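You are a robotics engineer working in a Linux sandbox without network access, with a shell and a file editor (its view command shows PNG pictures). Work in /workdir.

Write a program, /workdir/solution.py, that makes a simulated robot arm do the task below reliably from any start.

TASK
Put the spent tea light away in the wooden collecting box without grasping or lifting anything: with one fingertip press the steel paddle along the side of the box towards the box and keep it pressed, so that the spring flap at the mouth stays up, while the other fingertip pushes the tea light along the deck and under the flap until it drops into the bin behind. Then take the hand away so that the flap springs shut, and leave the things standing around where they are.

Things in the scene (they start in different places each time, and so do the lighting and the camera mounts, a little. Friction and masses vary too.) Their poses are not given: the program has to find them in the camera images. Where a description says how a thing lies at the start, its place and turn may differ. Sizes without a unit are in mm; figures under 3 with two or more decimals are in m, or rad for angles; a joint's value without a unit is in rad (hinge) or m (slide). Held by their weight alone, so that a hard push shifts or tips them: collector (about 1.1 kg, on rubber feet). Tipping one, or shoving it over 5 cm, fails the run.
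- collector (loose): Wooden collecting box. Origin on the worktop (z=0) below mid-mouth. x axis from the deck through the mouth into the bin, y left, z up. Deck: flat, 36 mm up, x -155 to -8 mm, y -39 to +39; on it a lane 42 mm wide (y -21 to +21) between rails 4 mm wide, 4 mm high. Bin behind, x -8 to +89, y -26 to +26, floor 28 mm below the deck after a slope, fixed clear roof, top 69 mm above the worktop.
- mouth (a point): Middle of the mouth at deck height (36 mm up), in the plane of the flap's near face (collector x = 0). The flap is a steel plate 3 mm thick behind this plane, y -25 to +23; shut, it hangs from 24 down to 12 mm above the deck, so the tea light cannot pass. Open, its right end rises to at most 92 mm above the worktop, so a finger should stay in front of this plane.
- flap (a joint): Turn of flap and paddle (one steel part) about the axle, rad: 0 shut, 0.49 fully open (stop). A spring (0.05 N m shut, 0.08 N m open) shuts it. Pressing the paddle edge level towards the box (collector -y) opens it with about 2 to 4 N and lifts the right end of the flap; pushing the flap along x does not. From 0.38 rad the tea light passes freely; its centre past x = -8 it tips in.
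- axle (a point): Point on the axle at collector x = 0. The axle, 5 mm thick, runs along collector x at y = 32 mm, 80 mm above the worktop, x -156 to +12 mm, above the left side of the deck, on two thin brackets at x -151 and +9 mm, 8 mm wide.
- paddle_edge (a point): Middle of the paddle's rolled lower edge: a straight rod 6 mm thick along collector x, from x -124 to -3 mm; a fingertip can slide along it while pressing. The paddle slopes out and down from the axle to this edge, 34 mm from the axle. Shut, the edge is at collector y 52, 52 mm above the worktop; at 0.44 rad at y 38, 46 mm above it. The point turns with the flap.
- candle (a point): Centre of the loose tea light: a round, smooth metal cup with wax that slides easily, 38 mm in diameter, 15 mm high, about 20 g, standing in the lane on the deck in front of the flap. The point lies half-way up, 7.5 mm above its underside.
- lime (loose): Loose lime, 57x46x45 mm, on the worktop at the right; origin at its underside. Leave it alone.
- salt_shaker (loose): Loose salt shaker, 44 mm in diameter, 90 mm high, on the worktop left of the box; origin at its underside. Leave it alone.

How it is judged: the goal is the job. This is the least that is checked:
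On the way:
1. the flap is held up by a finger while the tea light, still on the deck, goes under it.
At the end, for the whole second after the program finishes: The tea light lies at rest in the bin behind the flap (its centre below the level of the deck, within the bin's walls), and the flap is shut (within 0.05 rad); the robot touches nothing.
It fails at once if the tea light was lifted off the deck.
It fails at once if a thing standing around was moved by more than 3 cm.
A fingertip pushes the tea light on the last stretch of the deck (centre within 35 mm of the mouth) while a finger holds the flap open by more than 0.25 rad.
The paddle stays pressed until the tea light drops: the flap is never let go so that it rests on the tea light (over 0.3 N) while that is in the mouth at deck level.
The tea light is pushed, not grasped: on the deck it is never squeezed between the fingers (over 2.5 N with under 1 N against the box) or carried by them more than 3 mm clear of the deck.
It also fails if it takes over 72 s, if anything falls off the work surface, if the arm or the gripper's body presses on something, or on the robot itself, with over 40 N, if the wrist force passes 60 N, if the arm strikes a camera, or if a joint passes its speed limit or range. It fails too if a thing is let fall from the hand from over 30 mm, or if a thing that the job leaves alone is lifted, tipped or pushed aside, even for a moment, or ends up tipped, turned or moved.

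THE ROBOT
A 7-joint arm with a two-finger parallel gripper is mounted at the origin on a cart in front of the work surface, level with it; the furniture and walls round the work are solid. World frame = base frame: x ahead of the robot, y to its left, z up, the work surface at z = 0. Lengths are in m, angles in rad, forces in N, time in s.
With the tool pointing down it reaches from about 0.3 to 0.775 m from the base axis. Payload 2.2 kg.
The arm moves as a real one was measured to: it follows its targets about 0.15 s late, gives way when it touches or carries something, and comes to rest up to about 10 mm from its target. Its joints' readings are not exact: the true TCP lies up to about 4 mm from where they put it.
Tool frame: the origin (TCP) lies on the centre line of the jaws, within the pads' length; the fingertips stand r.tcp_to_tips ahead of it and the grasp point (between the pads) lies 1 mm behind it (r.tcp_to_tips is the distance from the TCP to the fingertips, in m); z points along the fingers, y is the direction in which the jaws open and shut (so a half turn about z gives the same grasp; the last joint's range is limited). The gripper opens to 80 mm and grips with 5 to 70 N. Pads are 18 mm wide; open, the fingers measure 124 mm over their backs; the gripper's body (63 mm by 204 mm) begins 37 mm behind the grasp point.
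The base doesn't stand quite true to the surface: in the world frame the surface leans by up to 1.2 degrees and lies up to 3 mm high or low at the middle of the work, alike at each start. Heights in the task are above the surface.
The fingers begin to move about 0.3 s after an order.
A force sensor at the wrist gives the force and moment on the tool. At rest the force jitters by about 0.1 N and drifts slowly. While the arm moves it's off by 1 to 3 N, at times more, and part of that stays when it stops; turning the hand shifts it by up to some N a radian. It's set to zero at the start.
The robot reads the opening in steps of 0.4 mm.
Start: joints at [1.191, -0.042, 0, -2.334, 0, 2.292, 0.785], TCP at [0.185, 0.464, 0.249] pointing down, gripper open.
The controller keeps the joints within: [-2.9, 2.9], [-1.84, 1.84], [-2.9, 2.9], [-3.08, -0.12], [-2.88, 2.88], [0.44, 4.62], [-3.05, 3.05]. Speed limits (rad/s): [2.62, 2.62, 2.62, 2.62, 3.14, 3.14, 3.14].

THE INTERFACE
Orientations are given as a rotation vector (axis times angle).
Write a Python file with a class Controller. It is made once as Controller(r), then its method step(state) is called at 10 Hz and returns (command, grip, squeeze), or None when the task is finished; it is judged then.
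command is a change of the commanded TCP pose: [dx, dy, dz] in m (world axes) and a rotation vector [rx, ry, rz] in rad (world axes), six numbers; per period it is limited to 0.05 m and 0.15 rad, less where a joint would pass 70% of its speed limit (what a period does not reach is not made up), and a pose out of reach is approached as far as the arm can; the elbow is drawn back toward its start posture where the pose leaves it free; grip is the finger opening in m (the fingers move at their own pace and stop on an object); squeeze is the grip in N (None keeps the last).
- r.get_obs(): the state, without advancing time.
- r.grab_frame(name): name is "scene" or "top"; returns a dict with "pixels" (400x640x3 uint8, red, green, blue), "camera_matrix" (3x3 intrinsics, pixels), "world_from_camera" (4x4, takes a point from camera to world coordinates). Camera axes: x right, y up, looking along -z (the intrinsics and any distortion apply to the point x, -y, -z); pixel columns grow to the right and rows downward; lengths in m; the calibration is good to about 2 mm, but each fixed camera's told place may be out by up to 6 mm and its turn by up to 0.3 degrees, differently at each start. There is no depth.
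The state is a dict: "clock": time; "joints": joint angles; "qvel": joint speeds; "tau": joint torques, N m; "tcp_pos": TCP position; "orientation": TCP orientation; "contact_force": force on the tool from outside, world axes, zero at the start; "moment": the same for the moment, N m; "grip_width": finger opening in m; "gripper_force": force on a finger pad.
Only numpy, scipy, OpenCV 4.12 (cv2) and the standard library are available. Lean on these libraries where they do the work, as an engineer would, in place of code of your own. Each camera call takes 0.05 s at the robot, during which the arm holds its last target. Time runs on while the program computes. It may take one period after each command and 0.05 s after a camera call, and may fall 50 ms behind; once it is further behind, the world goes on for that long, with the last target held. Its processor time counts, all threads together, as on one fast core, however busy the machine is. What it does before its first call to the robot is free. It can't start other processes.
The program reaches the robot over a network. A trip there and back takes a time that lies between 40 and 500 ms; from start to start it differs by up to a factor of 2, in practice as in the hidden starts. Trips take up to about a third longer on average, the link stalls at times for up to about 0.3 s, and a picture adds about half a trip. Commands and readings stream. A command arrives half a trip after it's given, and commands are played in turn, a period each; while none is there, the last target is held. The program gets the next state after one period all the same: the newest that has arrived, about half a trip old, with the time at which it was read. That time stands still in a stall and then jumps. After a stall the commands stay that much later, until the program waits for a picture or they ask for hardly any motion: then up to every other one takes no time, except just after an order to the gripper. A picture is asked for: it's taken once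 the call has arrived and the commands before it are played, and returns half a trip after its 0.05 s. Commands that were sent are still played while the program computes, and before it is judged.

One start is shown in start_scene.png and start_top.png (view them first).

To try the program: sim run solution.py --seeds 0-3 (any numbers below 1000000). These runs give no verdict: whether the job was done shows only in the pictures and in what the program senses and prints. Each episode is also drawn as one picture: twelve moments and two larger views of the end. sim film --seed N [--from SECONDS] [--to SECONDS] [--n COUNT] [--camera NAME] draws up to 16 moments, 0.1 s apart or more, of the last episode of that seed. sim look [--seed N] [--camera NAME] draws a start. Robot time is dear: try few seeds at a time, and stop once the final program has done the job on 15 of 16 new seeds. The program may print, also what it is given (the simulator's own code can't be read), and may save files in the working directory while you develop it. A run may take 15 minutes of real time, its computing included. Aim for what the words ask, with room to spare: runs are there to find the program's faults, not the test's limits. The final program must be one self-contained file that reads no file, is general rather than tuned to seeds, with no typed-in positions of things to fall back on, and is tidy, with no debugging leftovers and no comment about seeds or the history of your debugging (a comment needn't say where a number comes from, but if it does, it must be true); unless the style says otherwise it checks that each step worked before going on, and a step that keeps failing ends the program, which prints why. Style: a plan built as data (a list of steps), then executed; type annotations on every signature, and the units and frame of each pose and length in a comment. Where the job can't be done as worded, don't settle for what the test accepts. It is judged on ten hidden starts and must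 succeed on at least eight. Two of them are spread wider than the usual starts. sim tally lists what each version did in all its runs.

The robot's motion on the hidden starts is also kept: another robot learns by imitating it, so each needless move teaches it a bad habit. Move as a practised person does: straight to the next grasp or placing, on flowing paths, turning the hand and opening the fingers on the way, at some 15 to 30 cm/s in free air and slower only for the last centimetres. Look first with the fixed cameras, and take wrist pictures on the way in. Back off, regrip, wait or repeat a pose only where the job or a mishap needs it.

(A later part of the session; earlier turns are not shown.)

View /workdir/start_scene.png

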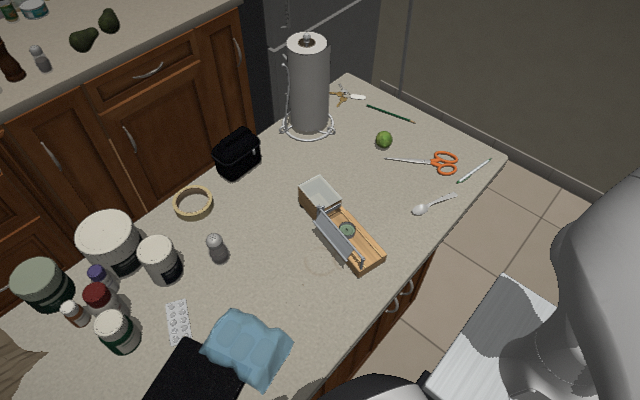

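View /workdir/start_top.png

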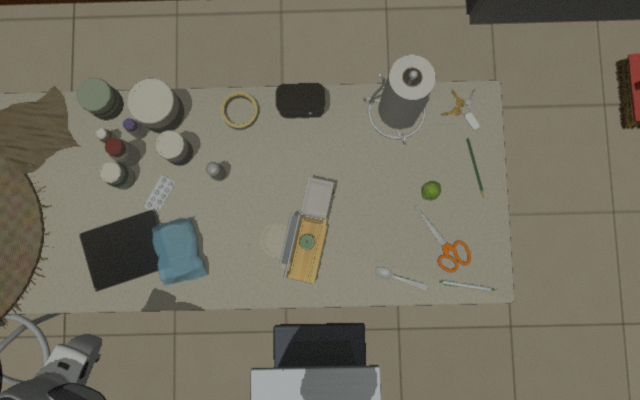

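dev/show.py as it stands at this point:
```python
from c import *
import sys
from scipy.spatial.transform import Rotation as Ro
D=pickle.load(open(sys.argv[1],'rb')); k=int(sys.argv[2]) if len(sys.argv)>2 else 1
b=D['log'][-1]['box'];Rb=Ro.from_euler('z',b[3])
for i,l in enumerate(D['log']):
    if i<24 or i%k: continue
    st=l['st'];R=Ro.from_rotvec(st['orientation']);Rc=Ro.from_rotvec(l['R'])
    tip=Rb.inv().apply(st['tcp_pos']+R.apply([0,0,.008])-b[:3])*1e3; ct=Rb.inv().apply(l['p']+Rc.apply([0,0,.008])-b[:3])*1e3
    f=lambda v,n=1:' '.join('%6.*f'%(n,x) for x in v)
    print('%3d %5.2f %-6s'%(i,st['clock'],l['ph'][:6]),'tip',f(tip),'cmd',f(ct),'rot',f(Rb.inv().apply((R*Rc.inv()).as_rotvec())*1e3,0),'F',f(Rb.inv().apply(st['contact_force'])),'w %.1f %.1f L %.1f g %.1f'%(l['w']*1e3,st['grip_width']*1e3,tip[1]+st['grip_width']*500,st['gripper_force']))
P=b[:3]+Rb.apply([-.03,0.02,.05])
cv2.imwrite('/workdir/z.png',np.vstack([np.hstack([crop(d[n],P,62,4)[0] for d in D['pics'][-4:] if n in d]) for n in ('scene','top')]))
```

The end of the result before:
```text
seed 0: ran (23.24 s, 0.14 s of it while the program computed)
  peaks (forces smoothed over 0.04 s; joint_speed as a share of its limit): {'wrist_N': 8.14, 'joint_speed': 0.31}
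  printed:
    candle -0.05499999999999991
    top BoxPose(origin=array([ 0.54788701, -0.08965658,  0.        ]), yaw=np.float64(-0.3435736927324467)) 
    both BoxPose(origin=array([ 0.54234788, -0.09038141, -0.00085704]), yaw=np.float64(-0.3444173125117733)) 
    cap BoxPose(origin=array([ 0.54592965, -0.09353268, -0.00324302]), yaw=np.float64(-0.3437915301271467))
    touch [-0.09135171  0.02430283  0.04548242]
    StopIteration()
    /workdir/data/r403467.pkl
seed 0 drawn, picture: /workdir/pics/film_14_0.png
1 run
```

```bash
cd /workdir/dev; python3 show.py ../data/r403467.pkl
```

View /workdir/z.png

View /workdir/pics/film_14_0.png

```text
 24  3.29 appr   tip -214.3  120.5  210.7 cmd -113.4   42.0  147.7 rot     -4      4    307 F    2.8   -1.5   -0.3 w 72.0 71.8 L 156.4 g 0.0
 25  3.38 appr   tip -197.4  103.5  205.4 cmd -103.5   33.4  127.4 rot     -5     -0    237 F    2.0   -2.1   -1.0 w 72.0 71.8 L 139.4 g 0.0
 26  3.49 appr   tip -177.3   84.8  197.8 cmd  -98.3   28.8  108.2 rot     -4     -2    152 F    2.7   -0.3   -0.7 w 72.0 71.8 L 120.7 g 0.0
 27  3.59 appr   tip -159.4   68.8  188.6 cmd  -96.2   27.0   92.9 rot     -1      0     73 F    1.9   -1.7    0.6 w 72.0 71.8 L 104.8 g 0.0
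 28  3.68 appr   tip -144.3   55.5  177.5 cmd  -95.6   26.4   82.5 rot     -1      3     23 F    3.1   -2.5    1.1 w 72.0 71.8 L 91.4 g 0.0
 29  3.80 appr   tip -127.7   41.0  158.8 cmd  -95.4   26.3   76.8 rot      1      7     -3 F    4.0   -2.7    1.4 w 72.0 71.8 L 77.0 g 0.0
 30  3.89 appr   tip -117.7   32.0  140.7 cmd  -95.4   26.3   74.6 rot     -1     10    -11 F    3.7   -2.2   -1.1 w 72.0 71.8 L 67.9 g 0.0
 31  3.99 appr   tip -110.5   25.8  119.9 cmd  -95.4   26.3   74.4 rot     -6     14    -12 F    2.5   -1.4    0.4 w 72.0 71.8 L 61.7 g 0.0
 32  4.08 down   tip -107.2   24.4  103.7 cmd  -95.5   26.2   71.8 rot    -11     17    -11 F    3.9   -2.7    0.5 w 72.0 71.8 L 60.3 g 0.0
 33  5.07 down   tip -100.6   26.3   74.7 cmd  -95.1   26.1   70.6 rot    -11     17     -7 F    2.5   -2.0   -0.1 w 72.0 71.8 L 62.2 g 0.0
 34  5.16 down   tip -100.6   26.3   74.7 cmd  -94.1   26.0   67.8 rot    -11     17     -7 F    2.3   -2.0   -0.1 w 72.0 71.8 L 62.2 g 0.0
 35  5.27 down   tip -100.6   26.3   74.7 cmd  -92.8   25.7   64.0 rot    -11     17     -7 F    2.7   -1.8    0.0 w 72.0 71.8 L 62.2 g 0.0
 36  5.37 down   tip -100.7   26.4   74.7 cmd  -91.4   25.5   60.0 rot    -10     18     -7 F    2.8   -1.8    0.1 w 72.0 71.8 L 62.3 g 0.0
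 37  5.47 down   tip -100.7   26.8   74.4 cmd  -90.1   25.2   56.0 rot     -8     18     -7 F    2.4   -1.8    0.1 w 72.0 71.8 L 62.7 g 0.0
 38  5.57 down   tip -100.7   27.0   73.9 cmd  -88.7   25.0   52.0 rot     -6     18     -8 F    2.5   -2.2    0.5 w 72.0 71.8 L 62.9 g 0.0
 39  5.67 down   tip -100.6   26.4   72.0 cmd  -87.4   24.7   48.2 rot     -5     17    -10 F    3.1   -1.5    0.7 w 72.0 71.8 L 62.4 g 0.0
 40  5.74 down   tip -100.6   25.9   69.9 cmd  -86.4   24.6   45.4 rot     -5     17    -10 F    3.1   -2.0    0.8 w 72.0 71.8 L 61.8 g 0.0
 41  5.87 down   tip  -99.7   25.2   65.3 cmd  -86.0   24.5   44.2 rot     -6     17    -10 F    2.9   -2.3    0.3 w 72.0 71.8 L 61.1 g 0.0
 42  5.97 down   tip  -98.3   24.9   61.2 cmd  -85.9   24.5   44.0 rot     -7     17     -9 F    3.4   -1.7    1.0 w 72.0 71.8 L 60.8 g 0.0
 43  6.08 down   tip  -96.7   24.6   56.6 cmd  -85.9   24.5   44.0 rot     -8     17     -9 F    2.4   -1.4    0.3 w 72.0 71.8 L 60.5 g 0.0
 44  6.17 down   tip  -95.4   24.4   53.0 cmd  -85.9   24.5   44.0 rot     -8     17     -9 F    2.1   -2.2    0.4 w 72.0 71.8 L 60.3 g 0.0
 45  6.28 down   tip  -94.0   24.3   49.4 cmd  -85.9   24.5   44.0 rot     -8     17    -10 F    2.1   -2.1   -0.1 w 72.0 71.8 L 60.2 g 0.0
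 46  6.37 down   tip  -93.2   24.4   47.5 cmd  -85.7   24.5   43.6 rot     -7     17    -12 F    2.5   -2.1   -0.2 w 72.0 71.8 L 60.3 g 0.0
 47  6.47 down   tip  -92.6   24.8   46.8 cmd  -85.5   24.5   43.2 rot     -4     17    -13 F    2.3   -2.0    0.0 w 72.0 71.8 L 60.7 g 0.0
 48  6.56 down   tip  -92.4   25.1   46.8 cmd  -85.3   24.4   42.9 rot     -2     17    -13 F    2.4   -2.4   -0.1 w 72.0 71.8 L 61.0 g 0.0
 49  6.67 down   tip  -92.2   25.4   46.7 cmd  -85.2   24.3   42.6 rot      0     17    -14 F    2.8   -1.9   -0.1 w 72.0 71.8 L 61.3 g 0.0
 50  6.77 down   tip  -92.2   25.4   46.6 cmd  -85.0   24.2   42.3 rot      1     17    -13 F    2.6   -1.9    0.0 w 72.0 71.8 L 61.3 g 0.0
 51  6.87 down   tip  -92.0   25.3   46.6 cmd  -84.9   24.1   42.0 rot      2     17    -10 F    2.5   -1.7    0.1 w 72.0 71.8 L 61.2 g 0.0
 52  6.97 down   tip  -91.9   25.1   46.5 cmd  -84.8   24.0   41.7 rot      2     17     -7 F    2.3   -1.9    0.0 w 72.0 71.8 L 61.1 g 0.0
 53  7.07 down   tip  -91.7   25.0   46.4 cmd  -84.7   23.9   41.4 rot      3     16     -4 F    2.5   -1.8    0.1 w 72.0 71.8 L 60.9 g 0.0
 54  7.17 touch  tip  -91.6   24.8   46.3 cmd  -84.6   23.9   40.6 rot      3     16     -1 F    2.4   -1.5    0.4 w 72.0 71.8 L 60.7 g 0.0
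 55  7.28 touch  tip  -91.5   24.5   46.1 cmd  -84.6   23.9   39.8 rot      3     16      2 F    2.6   -1.7   -0.3 w 72.0 71.8 L 60.4 g 0.0
 56  7.37 touch  tip  -91.5   24.3   45.8 cmd  -84.5   23.9   39.0 rot      3     16      4 F    2.5   -1.6   -0.1 w 72.0 71.8 L 60.2 g 0.0
 57  7.45 touch  tip  -91.4   24.3   45.6 cmd  -84.5   23.9   38.2 rot      4     16      5 F    2.0   -1.8    1.4 w 72.0 71.8 L 60.2 g 0.7
 58  7.57 touch  tip  -91.4   24.3   45.6 cmd  -84.4   24.0   37.4 rot      3     16      5 F    1.6   -1.9    2.3 w 72.0 71.8 L 60.2 g 1.1
 59  7.67 touch  tip  -91.4   24.3   45.5 cmd  -84.4   24.0   36.6 rot      4     17      5 F    1.2   -1.8    2.7 w 72.0 71.8 L 60.2 g 1.6
 60  7.77 touch  tip  -91.4   24.3   45.5 cmd  -84.3   24.0   36.7 rot      4     17      4 F    0.9   -2.0    4.0 w 72.0 71.8 L 60.2 g 2.0
 61  7.87 touch  tip  -91.3   24.3   45.4 cmd  -84.3   24.0   37.4 rot      4     17      3 F    0.5   -2.1    5.0 w 72.0 71.8 L 60.2 g 2.5
 62  7.97 touch  tip  -91.3   24.3   45.4 cmd  -84.3   24.1   39.0 rot      4     18      3 F    0.1   -2.2    5.7 w 72.0 71.8 L 60.2 g 2.9
 63  8.07 touch  tip  -91.3   24.3   45.4 cmd  -84.2   24.1   40.6 rot      4     18      2 F   -0.1   -1.9    6.6 w 72.0 71.8 L 60.2 g 3.3
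 64  8.17 touch  tip  -91.2   24.3   45.4 cmd  -84.2   24.1   41.3 rot      4     18      2 F   -0.6   -2.3    7.2 w 72.0 71.8 L 60.2 g 3.6
 65  8.27 touch  tip  -91.2   24.3   45.4 cmd  -84.2   24.1   41.4 rot      4     18      1 F   -0.7   -2.1    7.5 w 72.0 71.8 L 60.2 g 3.8
 66  8.35 touch  tip  -91.2   24.3   45.3 cmd  -84.2   24.1   41.4 rot      4     19      1 F   -0.8   -2.5    7.8 w 72.0 71.8 L 60.2 g 3.7
 67  8.46 touch  tip  -91.2   24.3   45.3 cmd  -84.2   24.1   41.4 rot      3     19      1 F   -0.5   -2.1    7.0 w 72.0 71.8 L 60.2 g 3.5
 68  8.57 touch  tip  -91.2   24.3   45.3 cmd  -84.2   24.1   41.4 rot      2     19      1 F   -0.4   -2.4    6.2 w 72.0 71.8 L 60.2 g 3.2
 69  8.67 touch  tip  -91.2   24.3   45.3 cmd  -84.2   24.2   41.2 rot      2     19      1 F   -0.4   -2.5    5.9 w 72.0 71.8 L 60.2 g 3.0
 70  8.77 touch  tip  -91.2   24.3   45.3 cmd  -84.1   24.2   41.1 rot      1     19      1 F   -0.4   -2.2    5.8 w 72.0 71.8 L 60.2 g 3.0
 71  8.88 touch  tip  -91.2   24.3   45.3 cmd  -84.1   24.2   40.9 rot      1     20      1 F   -0.4   -2.4    5.7 w 72.0 71.8 L 60.2 g 3.0
 72  8.96 touch  tip  -91.2   24.3   45.3 cmd  -84.1   24.2   40.8 rot      1     20      1 F   -0.3   -2.2    6.1 w 72.0 71.8 L 60.2 g 3.0
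 73  9.06 touch  tip  -91.1   24.3   45.3 cmd  -84.1   24.3   40.6 rot      1     20      1 F   -0.7   -2.2    6.1 w 72.0 71.8 L 60.2 g 3.1
 74  9.17 touch  tip  -91.1   24.3   45.3 cmd  -84.1   24.3   40.4 rot      1     20      1 F   -0.6   -2.3    6.1 w 72.0 71.8 L 60.2 g 3.1
 75  9.26 touch  tip  -91.1   24.3   45.3 cmd  -84.0   24.3   40.3 rot      1     20      1 F   -0.8   -2.4    6.2 w 72.0 71.8 L 60.2 g 3.1
 76  9.36 touch  tip  -91.1   24.3   45.3 cmd  -84.0   24.4   40.1 rot      1     21      1 F   -0.8   -2.2    6.0 w 72.0 71.8 L 60.2 g 3.1
 77  9.45 touch  tip  -91.1   24.3   45.3 cmd  -84.0   24.4   40.0 rot      1     21      1 F   -0.6   -2.3    6.0 w 72.0 71.8 L 60.2 g 3.0
 78  9.57 touch  tip  -91.1   24.3   45.3 cmd  -84.0   24.4   39.8 rot      1     21      1 F   -0.7   -2.4    6.2 w 72.0 71.8 L 60.2 g 3.0
 79  9.64 touch  tip  -91.1   24.2   45.3 cmd  -84.0   24.5   39.7 rot      1     21      0 F   -0.4   -2.5    5.9 w 72.0 71.8 L 60.2 g 3.0
 80  9.77 touch  tip  -91.1   24.3   45.3 cmd  -84.0   24.5   39.5 rot      1     21      0 F   -1.0   -2.5    5.9 w 72.0 71.8 L 60.2 g 2.9
 81  9.88 press  tip  -91.1   24.3   45.3 cmd  -83.9   24.5   39.4 rot      1     21      0 F   -0.8   -2.4    5.5 w 72.0 71.8 L 60.2 g 2.8
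 82  9.97 press  tip  -91.1   24.3   45.3 cmd  -83.9   24.5   39.2 rot      0     21      0 F   -1.0   -2.7    5.2 w 70.0 71.8 L 60.2 g 2.8
 83 10.07 press  tip  -91.1   24.3   45.3 cmd  -83.9   24.6   39.1 rot      0     21      0 F   -0.7   -2.7    5.5 w 68.0 71.8 L 60.2 g 2.7
 84 10.18 press  tip  -91.1   24.3   45.3 cmd  -83.9   24.6   38.9 rot      0     22      0 F   -0.7   -2.6    5.2 w 66.0 71.8 L 60.2 g 2.6
 85 10.27 press  tip  -91.1   24.3   45.3 cmd  -83.9   24.6   38.7 rot      0     22      0 F   -0.9   -2.4    4.9 w 64.0 71.8 L 60.2 g 2.5
 86 10.37 press  tip  -91.1   24.3   45.3 cmd  -83.9   24.6   38.6 rot      0     22      0 F   -1.0   -2.7    4.9 w 62.0 71.8 L 60.2 g 2.4
 87 10.46 press  tip  -91.0   24.3   45.3 cmd  -83.9   24.7   38.4 rot      0     22      0 F   -0.8   -2.7    4.9 w 60.0 71.8 L 60.2 g 2.3
 88 10.57 press  tip  -91.0   24.2   45.3 cmd  -83.9   24.7   38.3 rot      0     22      0 F   -0.6   -4.9    4.5 w 58.0 71.8 L 60.1 g 2.4
 89 10.67 press  tip  -90.9   23.4   45.2 cmd  -83.9   24.8   38.1 rot     -0     22     -1 F   -0.8   -5.6    6.0 w 56.0 69.9 L 58.4 g 2.8
 90 10.76 press  tip  -90.9   22.7   45.1 cmd  -83.9   25.1   38.0 rot     -1     22     -1 F   -1.3   -5.1    5.6 w 54.0 68.0 L 56.7 g 4.6
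 91 10.87 press  tip  -90.8   22.0   45.0 cmd  -83.9   25.4   37.9 rot     -2     22     -1 F   -0.8   -5.8    5.3 w 52.0 65.8 L 54.8 g 4.6
 92 10.97 press  tip  -90.7   21.3   44.9 cmd  -84.0   25.7   37.8 rot     -2     22     -1 F   -0.4   -5.5    5.1 w 50.0 63.9 L 53.2 g 4.6
 93 11.07 press  tip  -90.6   20.8   44.9 cmd  -84.0   26.2   37.7 rot     -3     22      0 F    0.3   -5.4    4.7 w 48.0 62.0 L 51.8 g 4.4
 94 11.18 press  tip  -90.4   20.4   44.8 cmd  -84.1   26.7   37.6 rot     -3     22      1 F    0.1   -5.6    4.2 w 46.0 59.7 L 50.3 g 4.2
 95 11.27 press  tip  -90.2   20.6   44.9 cmd  -84.2   27.1   37.4 rot     -3     20      2 F    0.9   -4.6    4.2 w 44.0 57.8 L 49.5 g 3.8
 96 11.36 press  tip  -89.9   22.1   44.9 cmd  -84.3   27.4   37.3 rot     -2     18      4 F    2.0   -2.8    3.2 w 42.0 56.3 L 50.3 g 1.9
 97 11.47 press  tip  -90.3   26.0   44.1 cmd  -84.4   27.3   37.3 rot      0     15      7 F    2.7   -0.4    0.0 w 40.0 54.1 L 53.1 g 0.7
 98 11.57 press  tip  -90.7   28.3   42.8 cmd  -84.4   26.8   37.5 rot      1     15      8 F    2.4    0.0    0.8 w 38.0 51.8 L 54.2 g 0.7
 99 11.64 press  tip  -90.7   28.6   42.1 cmd  -84.5   26.3   37.7 rot      1     15      8 F    2.4   -0.6    1.4 w 36.0 50.3 L 53.7 g 0.7
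100 11.77 press  tip  -90.7   28.9   41.6 cmd  -84.5   25.8   38.0 rot      1     16      7 F    2.5   -0.2    0.3 w 34.0 48.0 L 52.9 g 1.0
101 11.86 press  tip  -90.7   29.5   41.4 cmd  -84.5   25.2   38.3 rot      1     16      8 F    2.4    0.0    1.0 w 32.0 46.1 L 52.5 g 0.8
102 11.97 press  tip  -90.7   29.9   41.2 cmd  -84.6   24.5   38.6 rot      1     15      8 F    3.4    0.6   -1.1 w 32.0 43.5 L 51.7 g 1.3
103 12.07 press  tip  -90.7   29.9   40.9 cmd  -84.6   23.9   39.0 rot      1     16      8 F    3.0    1.4   -1.2 w 32.0 41.6 L 50.7 g 1.4
104 12.17 press  tip  -90.7   29.5   40.7 cmd  -84.6   23.3   39.4 rot      1     16      7 F    2.2    0.4   -0.7 w 32.0 40.1 L 49.5 g 1.7
105 12.27 press  tip  -90.6   28.9   40.7 cmd  -84.7   22.8   39.8 rot      1     16      7 F    2.2    0.5   -1.0 w 32.0 37.8 L 47.8 g 1.5
106 12.37 press  tip  -90.5   28.5   40.7 cmd  -84.8   22.3   40.2 rot      1     16      7 F    2.5    1.3   -1.3 w 32.0 35.9 L 46.5 g 1.4
107 12.47 press  tip  -90.4   28.2   40.7 cmd  -84.8   21.8   40.6 rot      1     16      7 F    2.0    1.6   -1.1 w 32.0 34.0 L 45.2 g 1.4
108 12.57 press  tip  -90.2   27.7   40.7 cmd  -84.9   21.4   41.0 rot      1     16      7 F    1.9    1.3   -0.8 w 32.0 32.1 L 43.8 g 1.4
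109 12.67 press  tip  -90.1   27.2   40.7 cmd  -85.0   21.1   41.4 rot      1     16      6 F    1.4    0.7   -1.0 w 32.0 32.1 L 43.3 g 1.3
110 12.77 press  tip  -89.9   26.7   40.7 cmd  -85.2   20.8   41.8 rot      1     16      6 F    1.6    0.9   -0.8 w 32.0 32.1 L 42.8 g 1.3
111 12.87 push   tip  -89.8   26.3   40.8 cmd  -85.0   20.6   42.1 rot      1     16      6 F    1.5    1.0   -0.8 w 32.0 32.1 L 42.4 g 1.4
112 13.82 push   tip  -89.7   26.1   40.8 cmd  -84.0   20.5   42.5 rot      2     16      7 F    1.8    1.9   -1.3 w 32.0 32.1 L 42.2 g 1.7
113 13.95 push   tip  -89.7   26.1   40.8 cmd  -81.5   20.3   42.9 rot      2     16      7 F    1.4    1.9   -1.3 w 32.0 32.1 L 42.2 g 1.7
114 14.04 push   tip  -89.7   26.1   40.8 cmd  -78.2   20.1   43.3 rot      2     16      7 F    1.5    2.0   -1.3 w 32.0 32.1 L 42.2 g 1.7
115 14.13 push   tip  -89.7   26.1   40.8 cmd  -74.7   19.9   43.7 rot      2     16      7 F    1.6    2.0   -1.4 w 32.0 32.1 L 42.2 g 1.8
116 14.23 push   tip  -89.7   26.1   40.8 cmd  -71.2   19.7   44.0 rot      2     16      7 F    1.5    2.1   -1.3 w 32.0 32.1 L 42.1 g 1.9
117 14.35 push   tip  -89.6   26.0   40.9 cmd  -67.7   19.5   44.4 rot      2     16      8 F    1.1    2.5   -1.4 w 32.0 32.1 L 42.1 g 2.1
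118 14.43 push   tip  -89.0   26.0   41.2 cmd  -64.2   19.3   44.8 rot      2     15      8 F    0.5    2.4   -1.4 w 32.0 32.1 L 42.1 g 2.0
119 14.53 push   tip  -86.0   25.9   42.6 cmd  -60.7   19.1   44.9 rot      3      9      8 F    1.0    3.0   -0.7 w 32.0 32.1 L 42.0 g 2.1
120 14.64 push   tip  -82.0   25.8   44.6 cmd  -57.2   19.0   44.9 rot      4      3      8 F    0.8    2.2   -1.4 w 32.0 32.1 L 41.9 g 2.1
121 14.74 push   tip  -78.5   25.7   46.2 cmd  -53.7   18.9   44.6 rot      4     -3      7 F    0.5    2.2   -1.1 w 32.0 32.1 L 41.8 g 2.1
122 14.84 push   tip  -75.1   25.6   47.3 cmd  -50.2   18.7   44.2 rot      5     -8      7 F   -0.1    2.5   -0.8 w 32.0 32.1 L 41.7 g 2.1
123 14.94 push   tip  -71.6   25.6   47.9 cmd  -46.7   18.6   43.7 rot      6    -12      7 F    0.1    1.7    0.1 w 32.0 32.1 L 41.6 g 2.1
124 15.03 push   tip  -68.3   25.5   48.4 cmd  -43.2   18.5   43.2 rot      6    -13      7 F    0.4    1.9    0.5 w 32.0 32.1 L 41.6 g 2.0
125 15.14 push   tip  -64.2   25.3   48.9 cmd  -39.7   18.4   42.6 rot      7    -14      6 F   -0.4    2.1    1.0 w 32.0 32.1 L 41.4 g 2.0
126 15.23 push   tip  -60.8   25.2   49.2 cmd  -36.2   18.3   42.0 rot      7    -15      6 F    0.8    1.9    1.4 w 32.0 32.1 L 41.3 g 2.0
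127 15.34 push   tip  -56.9   25.0   49.5 cmd  -32.7   18.2   41.3 rot      8    -16      5 F   -0.1    1.5    1.8 w 32.0 32.1 L 41.1 g 2.1
128 15.43 push   tip  -53.8   25.0   49.5 cmd  -29.2   18.2   40.7 rot      8    -16      5 F    0.3    1.8    2.7 w 32.0 32.1 L 41.1 g 2.2
129 15.52 push   tip  -51.0   25.1   49.4 cmd  -25.8   18.1   40.0 rot      9    -16      5 F   -0.4    1.4    2.9 w 32.0 32.1 L 41.2 g 2.3
130 15.63 push   tip  -47.2   25.4   49.0 cmd  -23.4   18.0   39.4 rot      9    -16      5 F    0.7    2.1    2.6 w 32.0 32.1 L 41.4 g 2.2
131 15.74 push   tip  -43.5   25.7   48.1 cmd  -22.3   17.8   38.9 rot     10    -16      5 F    1.4    2.6    2.1 w 32.0 32.1 L 41.8 g 2.1
132 15.85 push   tip  -39.7   25.8   46.7 cmd  -22.2   17.7   38.6 rot     10    -15      5 F    0.6    2.6    1.6 w 32.0 32.1 L 41.9 g 2.2
133 15.95 push   tip  -36.3   25.9   45.6 cmd  -22.2   17.5   38.4 rot     11    -15      4 F    0.5    2.9    1.3 w 32.0 32.1 L 42.0 g 2.2
134 16.03 push   tip  -33.6   26.0   44.9 cmd  -22.2   17.3   38.3 rot     11    -14      4 F    1.0    2.4    1.7 w 32.0 32.1 L 42.0 g 2.2
135 16.14 push   tip  -30.7   26.1   44.0 cmd  -22.2   17.1   38.3 rot     11    -14      4 F    0.9    2.8    1.4 w 32.0 32.1 L 42.1 g 2.2
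136 16.24 push   tip  -28.9   26.1   43.4 cmd  -22.2   17.0   38.4 rot     11    -14      4 F    0.8    2.4    1.7 w 32.0 32.1 L 42.2 g 2.3
137 16.34 push   tip  -28.1   26.1   42.9 cmd  -22.2   16.8   38.5 rot     12    -14      4 F    0.9    2.6    1.9 w 32.0 32.1 L 42.2 g 2.3
138 16.40 push   tip  -27.9   26.1   42.8 cmd  -22.2   16.6   38.7 rot     12    -14      4 F    0.2    2.5    2.2 w 32.0 32.1 L 42.2 g 2.4
139 16.53 push   tip  -27.9   26.1   42.8 cmd  -22.2   16.4   38.8 rot     11    -14      4 F    0.2    2.8    2.5 w 32.0 32.1 L 42.2 g 2.4
140 16.64 push   tip  -27.9   26.1   42.8 cmd  -22.2   16.2   38.9 rot     11    -14      4 F    0.3    3.2    2.4 w 32.0 32.1 L 42.2 g 2.5
141 16.74 push   tip  -27.9   26.1   42.8 cmd  -22.2   16.0   39.1 rot     11    -14      5 F    0.4    3.2    2.4 w 32.0 32.1 L 42.1 g 2.6
142 16.83 push   tip  -27.8   26.1   42.8 cmd  -22.3   15.8   39.2 rot     11    -14      5 F    0.2    3.6    2.2 w 32.0 32.1 L 42.1 g 2.7
143 16.93 push   tip  -27.9   26.0   42.8 cmd  -22.3   15.6   39.4 rot     11    -14      5 F    0.4    3.7    2.4 w 32.0 32.1 L 42.1 g 2.8
144 17.02 push   tip  -27.8   26.0   42.8 cmd  -22.3   15.4   39.5 rot     11    -14      5 F    0.3    4.0    2.2 w 32.0 32.1 L 42.1 g 2.9
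145 17.13 open   tip  -27.8   26.0   42.8 cmd  -22.3   15.4   39.5 rot     11    -14      5 F    0.2    4.0    2.3 w 72.0 32.1 L 42.1 g 3.0
146 18.12 open   tip  -27.8   25.9   42.8 cmd  -22.3   15.4   39.5 rot     11    -13      5 F    0.1    4.7    2.1 w 72.0 32.1 L 42.0 g 3.3
147 18.23 open   tip  -27.8   25.9   42.8 cmd  -22.3   15.4   39.5 rot     11    -13      5 F    0.3    4.4    2.1 w 72.0 32.1 L 42.0 g 3.3
148 18.33 open   tip  -27.8   25.9   42.8 cmd  -22.3   15.4   39.5 rot     11    -13      5 F    0.4    4.4    1.9 w 72.0 32.1 L 42.0 g 3.3
149 18.43 open   tip  -27.8   25.9   42.8 cmd  -22.3   15.4   39.5 rot     11    -13      5 F    0.1    4.5    2.0 w 72.0 32.1 L 42.0 g 3.3
150 18.53 open   tip  -27.8   25.9   42.8 cmd  -22.3   15.4   39.5 rot     11    -13      6 F    0.2    4.6    2.1 w 72.0 32.1 L 42.0 g 3.3
151 18.63 open   tip  -27.8   25.7   42.8 cmd  -22.3   15.4   39.5 rot     11    -13      5 F    1.1    1.4    0.4 w 72.0 33.6 L 42.5 g 1.2
152 18.73 open   tip  -27.2   22.6   42.7 cmd  -22.3   15.4   39.5 rot      9    -13      2 F    1.4    0.7    1.1 w 72.0 42.0 L 43.6 g 1.2
153 18.82 open   tip  -26.7   20.4   42.6 cmd  -22.3   15.4   39.5 rot      9    -13      0 F    1.0    9.3    1.1 w 72.0 50.3 L 45.5 g 7.2
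154 18.93 up     tip  -26.4   22.3   43.1 cmd  -22.4   15.4   40.0 rot     10    -14      3 F    1.9    5.1    0.7 w 72.0 62.0 L 53.3 g 3.1
155 19.03 up     tip  -26.3   24.2   43.5 cmd  -23.6   15.4   43.9 rot     12    -15      5 F    1.3    5.0    1.7 w 72.0 70.3 L 59.4 g 3.4
156 19.12 up     tip  -26.2   24.5   43.5 cmd  -26.3   15.4   52.8 rot     12    -15      6 F    1.7    4.8    2.0 w 72.0 71.8 L 60.4 g 3.5
157 19.23 up     tip  -26.2   24.5   43.6 cmd  -30.2   15.4   65.6 rot     12    -15      6 F    1.7    5.1    2.1 w 72.0 71.8 L 60.4 g 3.5
158 19.31 up     tip  -26.2   24.5   43.6 cmd  -34.4   15.4   79.4 rot     12    -15      6 F    1.6    5.2    1.8 w 72.0 71.8 L 60.4 g 3.5
159 19.43 up     tip  -26.1   24.5   43.6 cmd  -38.3   15.4   92.2 rot     12    -15      6 F    1.2    5.3    1.9 w 72.0 71.8 L 60.4 g 3.5
160 19.53 up     tip  -26.1   24.6   43.7 cmd  -41.0   15.4  101.1 rot     12    -15      6 F    1.3    4.5   -0.4 w 72.0 71.8 L 60.5 g 3.1
161 19.64 up     tip  -26.0   24.4   45.1 cmd  -42.1   15.4  105.0 rot     12    -14      5 F    1.8    1.9   -3.3 w 72.0 71.8 L 60.4 g 1.3
162 19.74 up     tip  -24.4   23.3   53.3 cmd  -42.3   15.4  105.5 rot     13    -15      4 F    2.0   -2.1   -0.9 w 72.0 71.8 L 59.3 g 0.0
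163 19.83 up     tip  -24.0   21.4   67.3 cmd  -42.7   15.4  105.7 rot     13    -16      3 F    2.4   -3.0   -1.3 w 72.0 71.8 L 57.3 g 0.0
164 19.93 up     tip  -27.0   20.5   83.8 cmd  -46.0   15.4  107.3 rot     14    -16      4 F    2.8   -2.0    0.6 w 72.0 71.8 L 56.4 g 0.0
165 20.02 up     tip  -31.2   19.9   95.0 cmd  -53.5   15.4  111.0 rot     13    -15      5 F    2.4   -1.4    0.0 w 72.0 71.8 L 55.8 g 0.0
166 20.13 up     tip  -36.4   18.8  103.4 cmd  -64.7   15.4  116.5 rot     12    -13      5 F    3.0   -2.4    1.0 w 72.0 71.8 L 54.8 g 0.0
167 20.24 up     tip  -39.2   18.2  104.2 cmd  -77.1   15.4  122.5 rot     12    -11      5 F    2.1   -2.0    0.5 w 72.0 71.8 L 54.1 g 0.0
168 20.33 up     tip  -40.6   18.0  103.2 cmd  -89.5   15.4  128.5 rot     11     -9      5 F    2.6   -1.7    0.1 w 72.0 71.8 L 53.9 g 0.0
169 20.42 up     tip  -41.7   17.7  102.5 cmd -101.8   15.4  134.6 rot     11     -7      5 F    3.0   -1.5    0.0 w 72.0 71.8 L 53.6 g 0.0
170 20.53 up     tip  -46.0   17.0  102.7 cmd -113.0   15.4  140.0 rot      9     -3      5 F    3.3   -2.0   -0.2 w 72.0 71.8 L 52.9 g 0.0
171 20.64 up     tip  -54.6   16.6  106.2 cmd -120.6   15.4  143.7 rot      8     -1      6 F    3.7   -2.5   -0.7 w 72.0 71.8 L 52.5 g 0.0
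172 20.73 up     tip  -64.5   17.0  111.6 cmd -123.9   15.4  145.3 rot      6     -2      8 F    1.7   -2.0   -1.7 w 72.0 71.8 L 52.9 g 0.0
173 20.82 up     tip  -76.0   17.3  118.1 cmd -124.3   15.4  145.5 rot      4     -2     10 F    1.9   -2.4   -0.1 w 72.0 71.8 L 53.2 g 0.0
```

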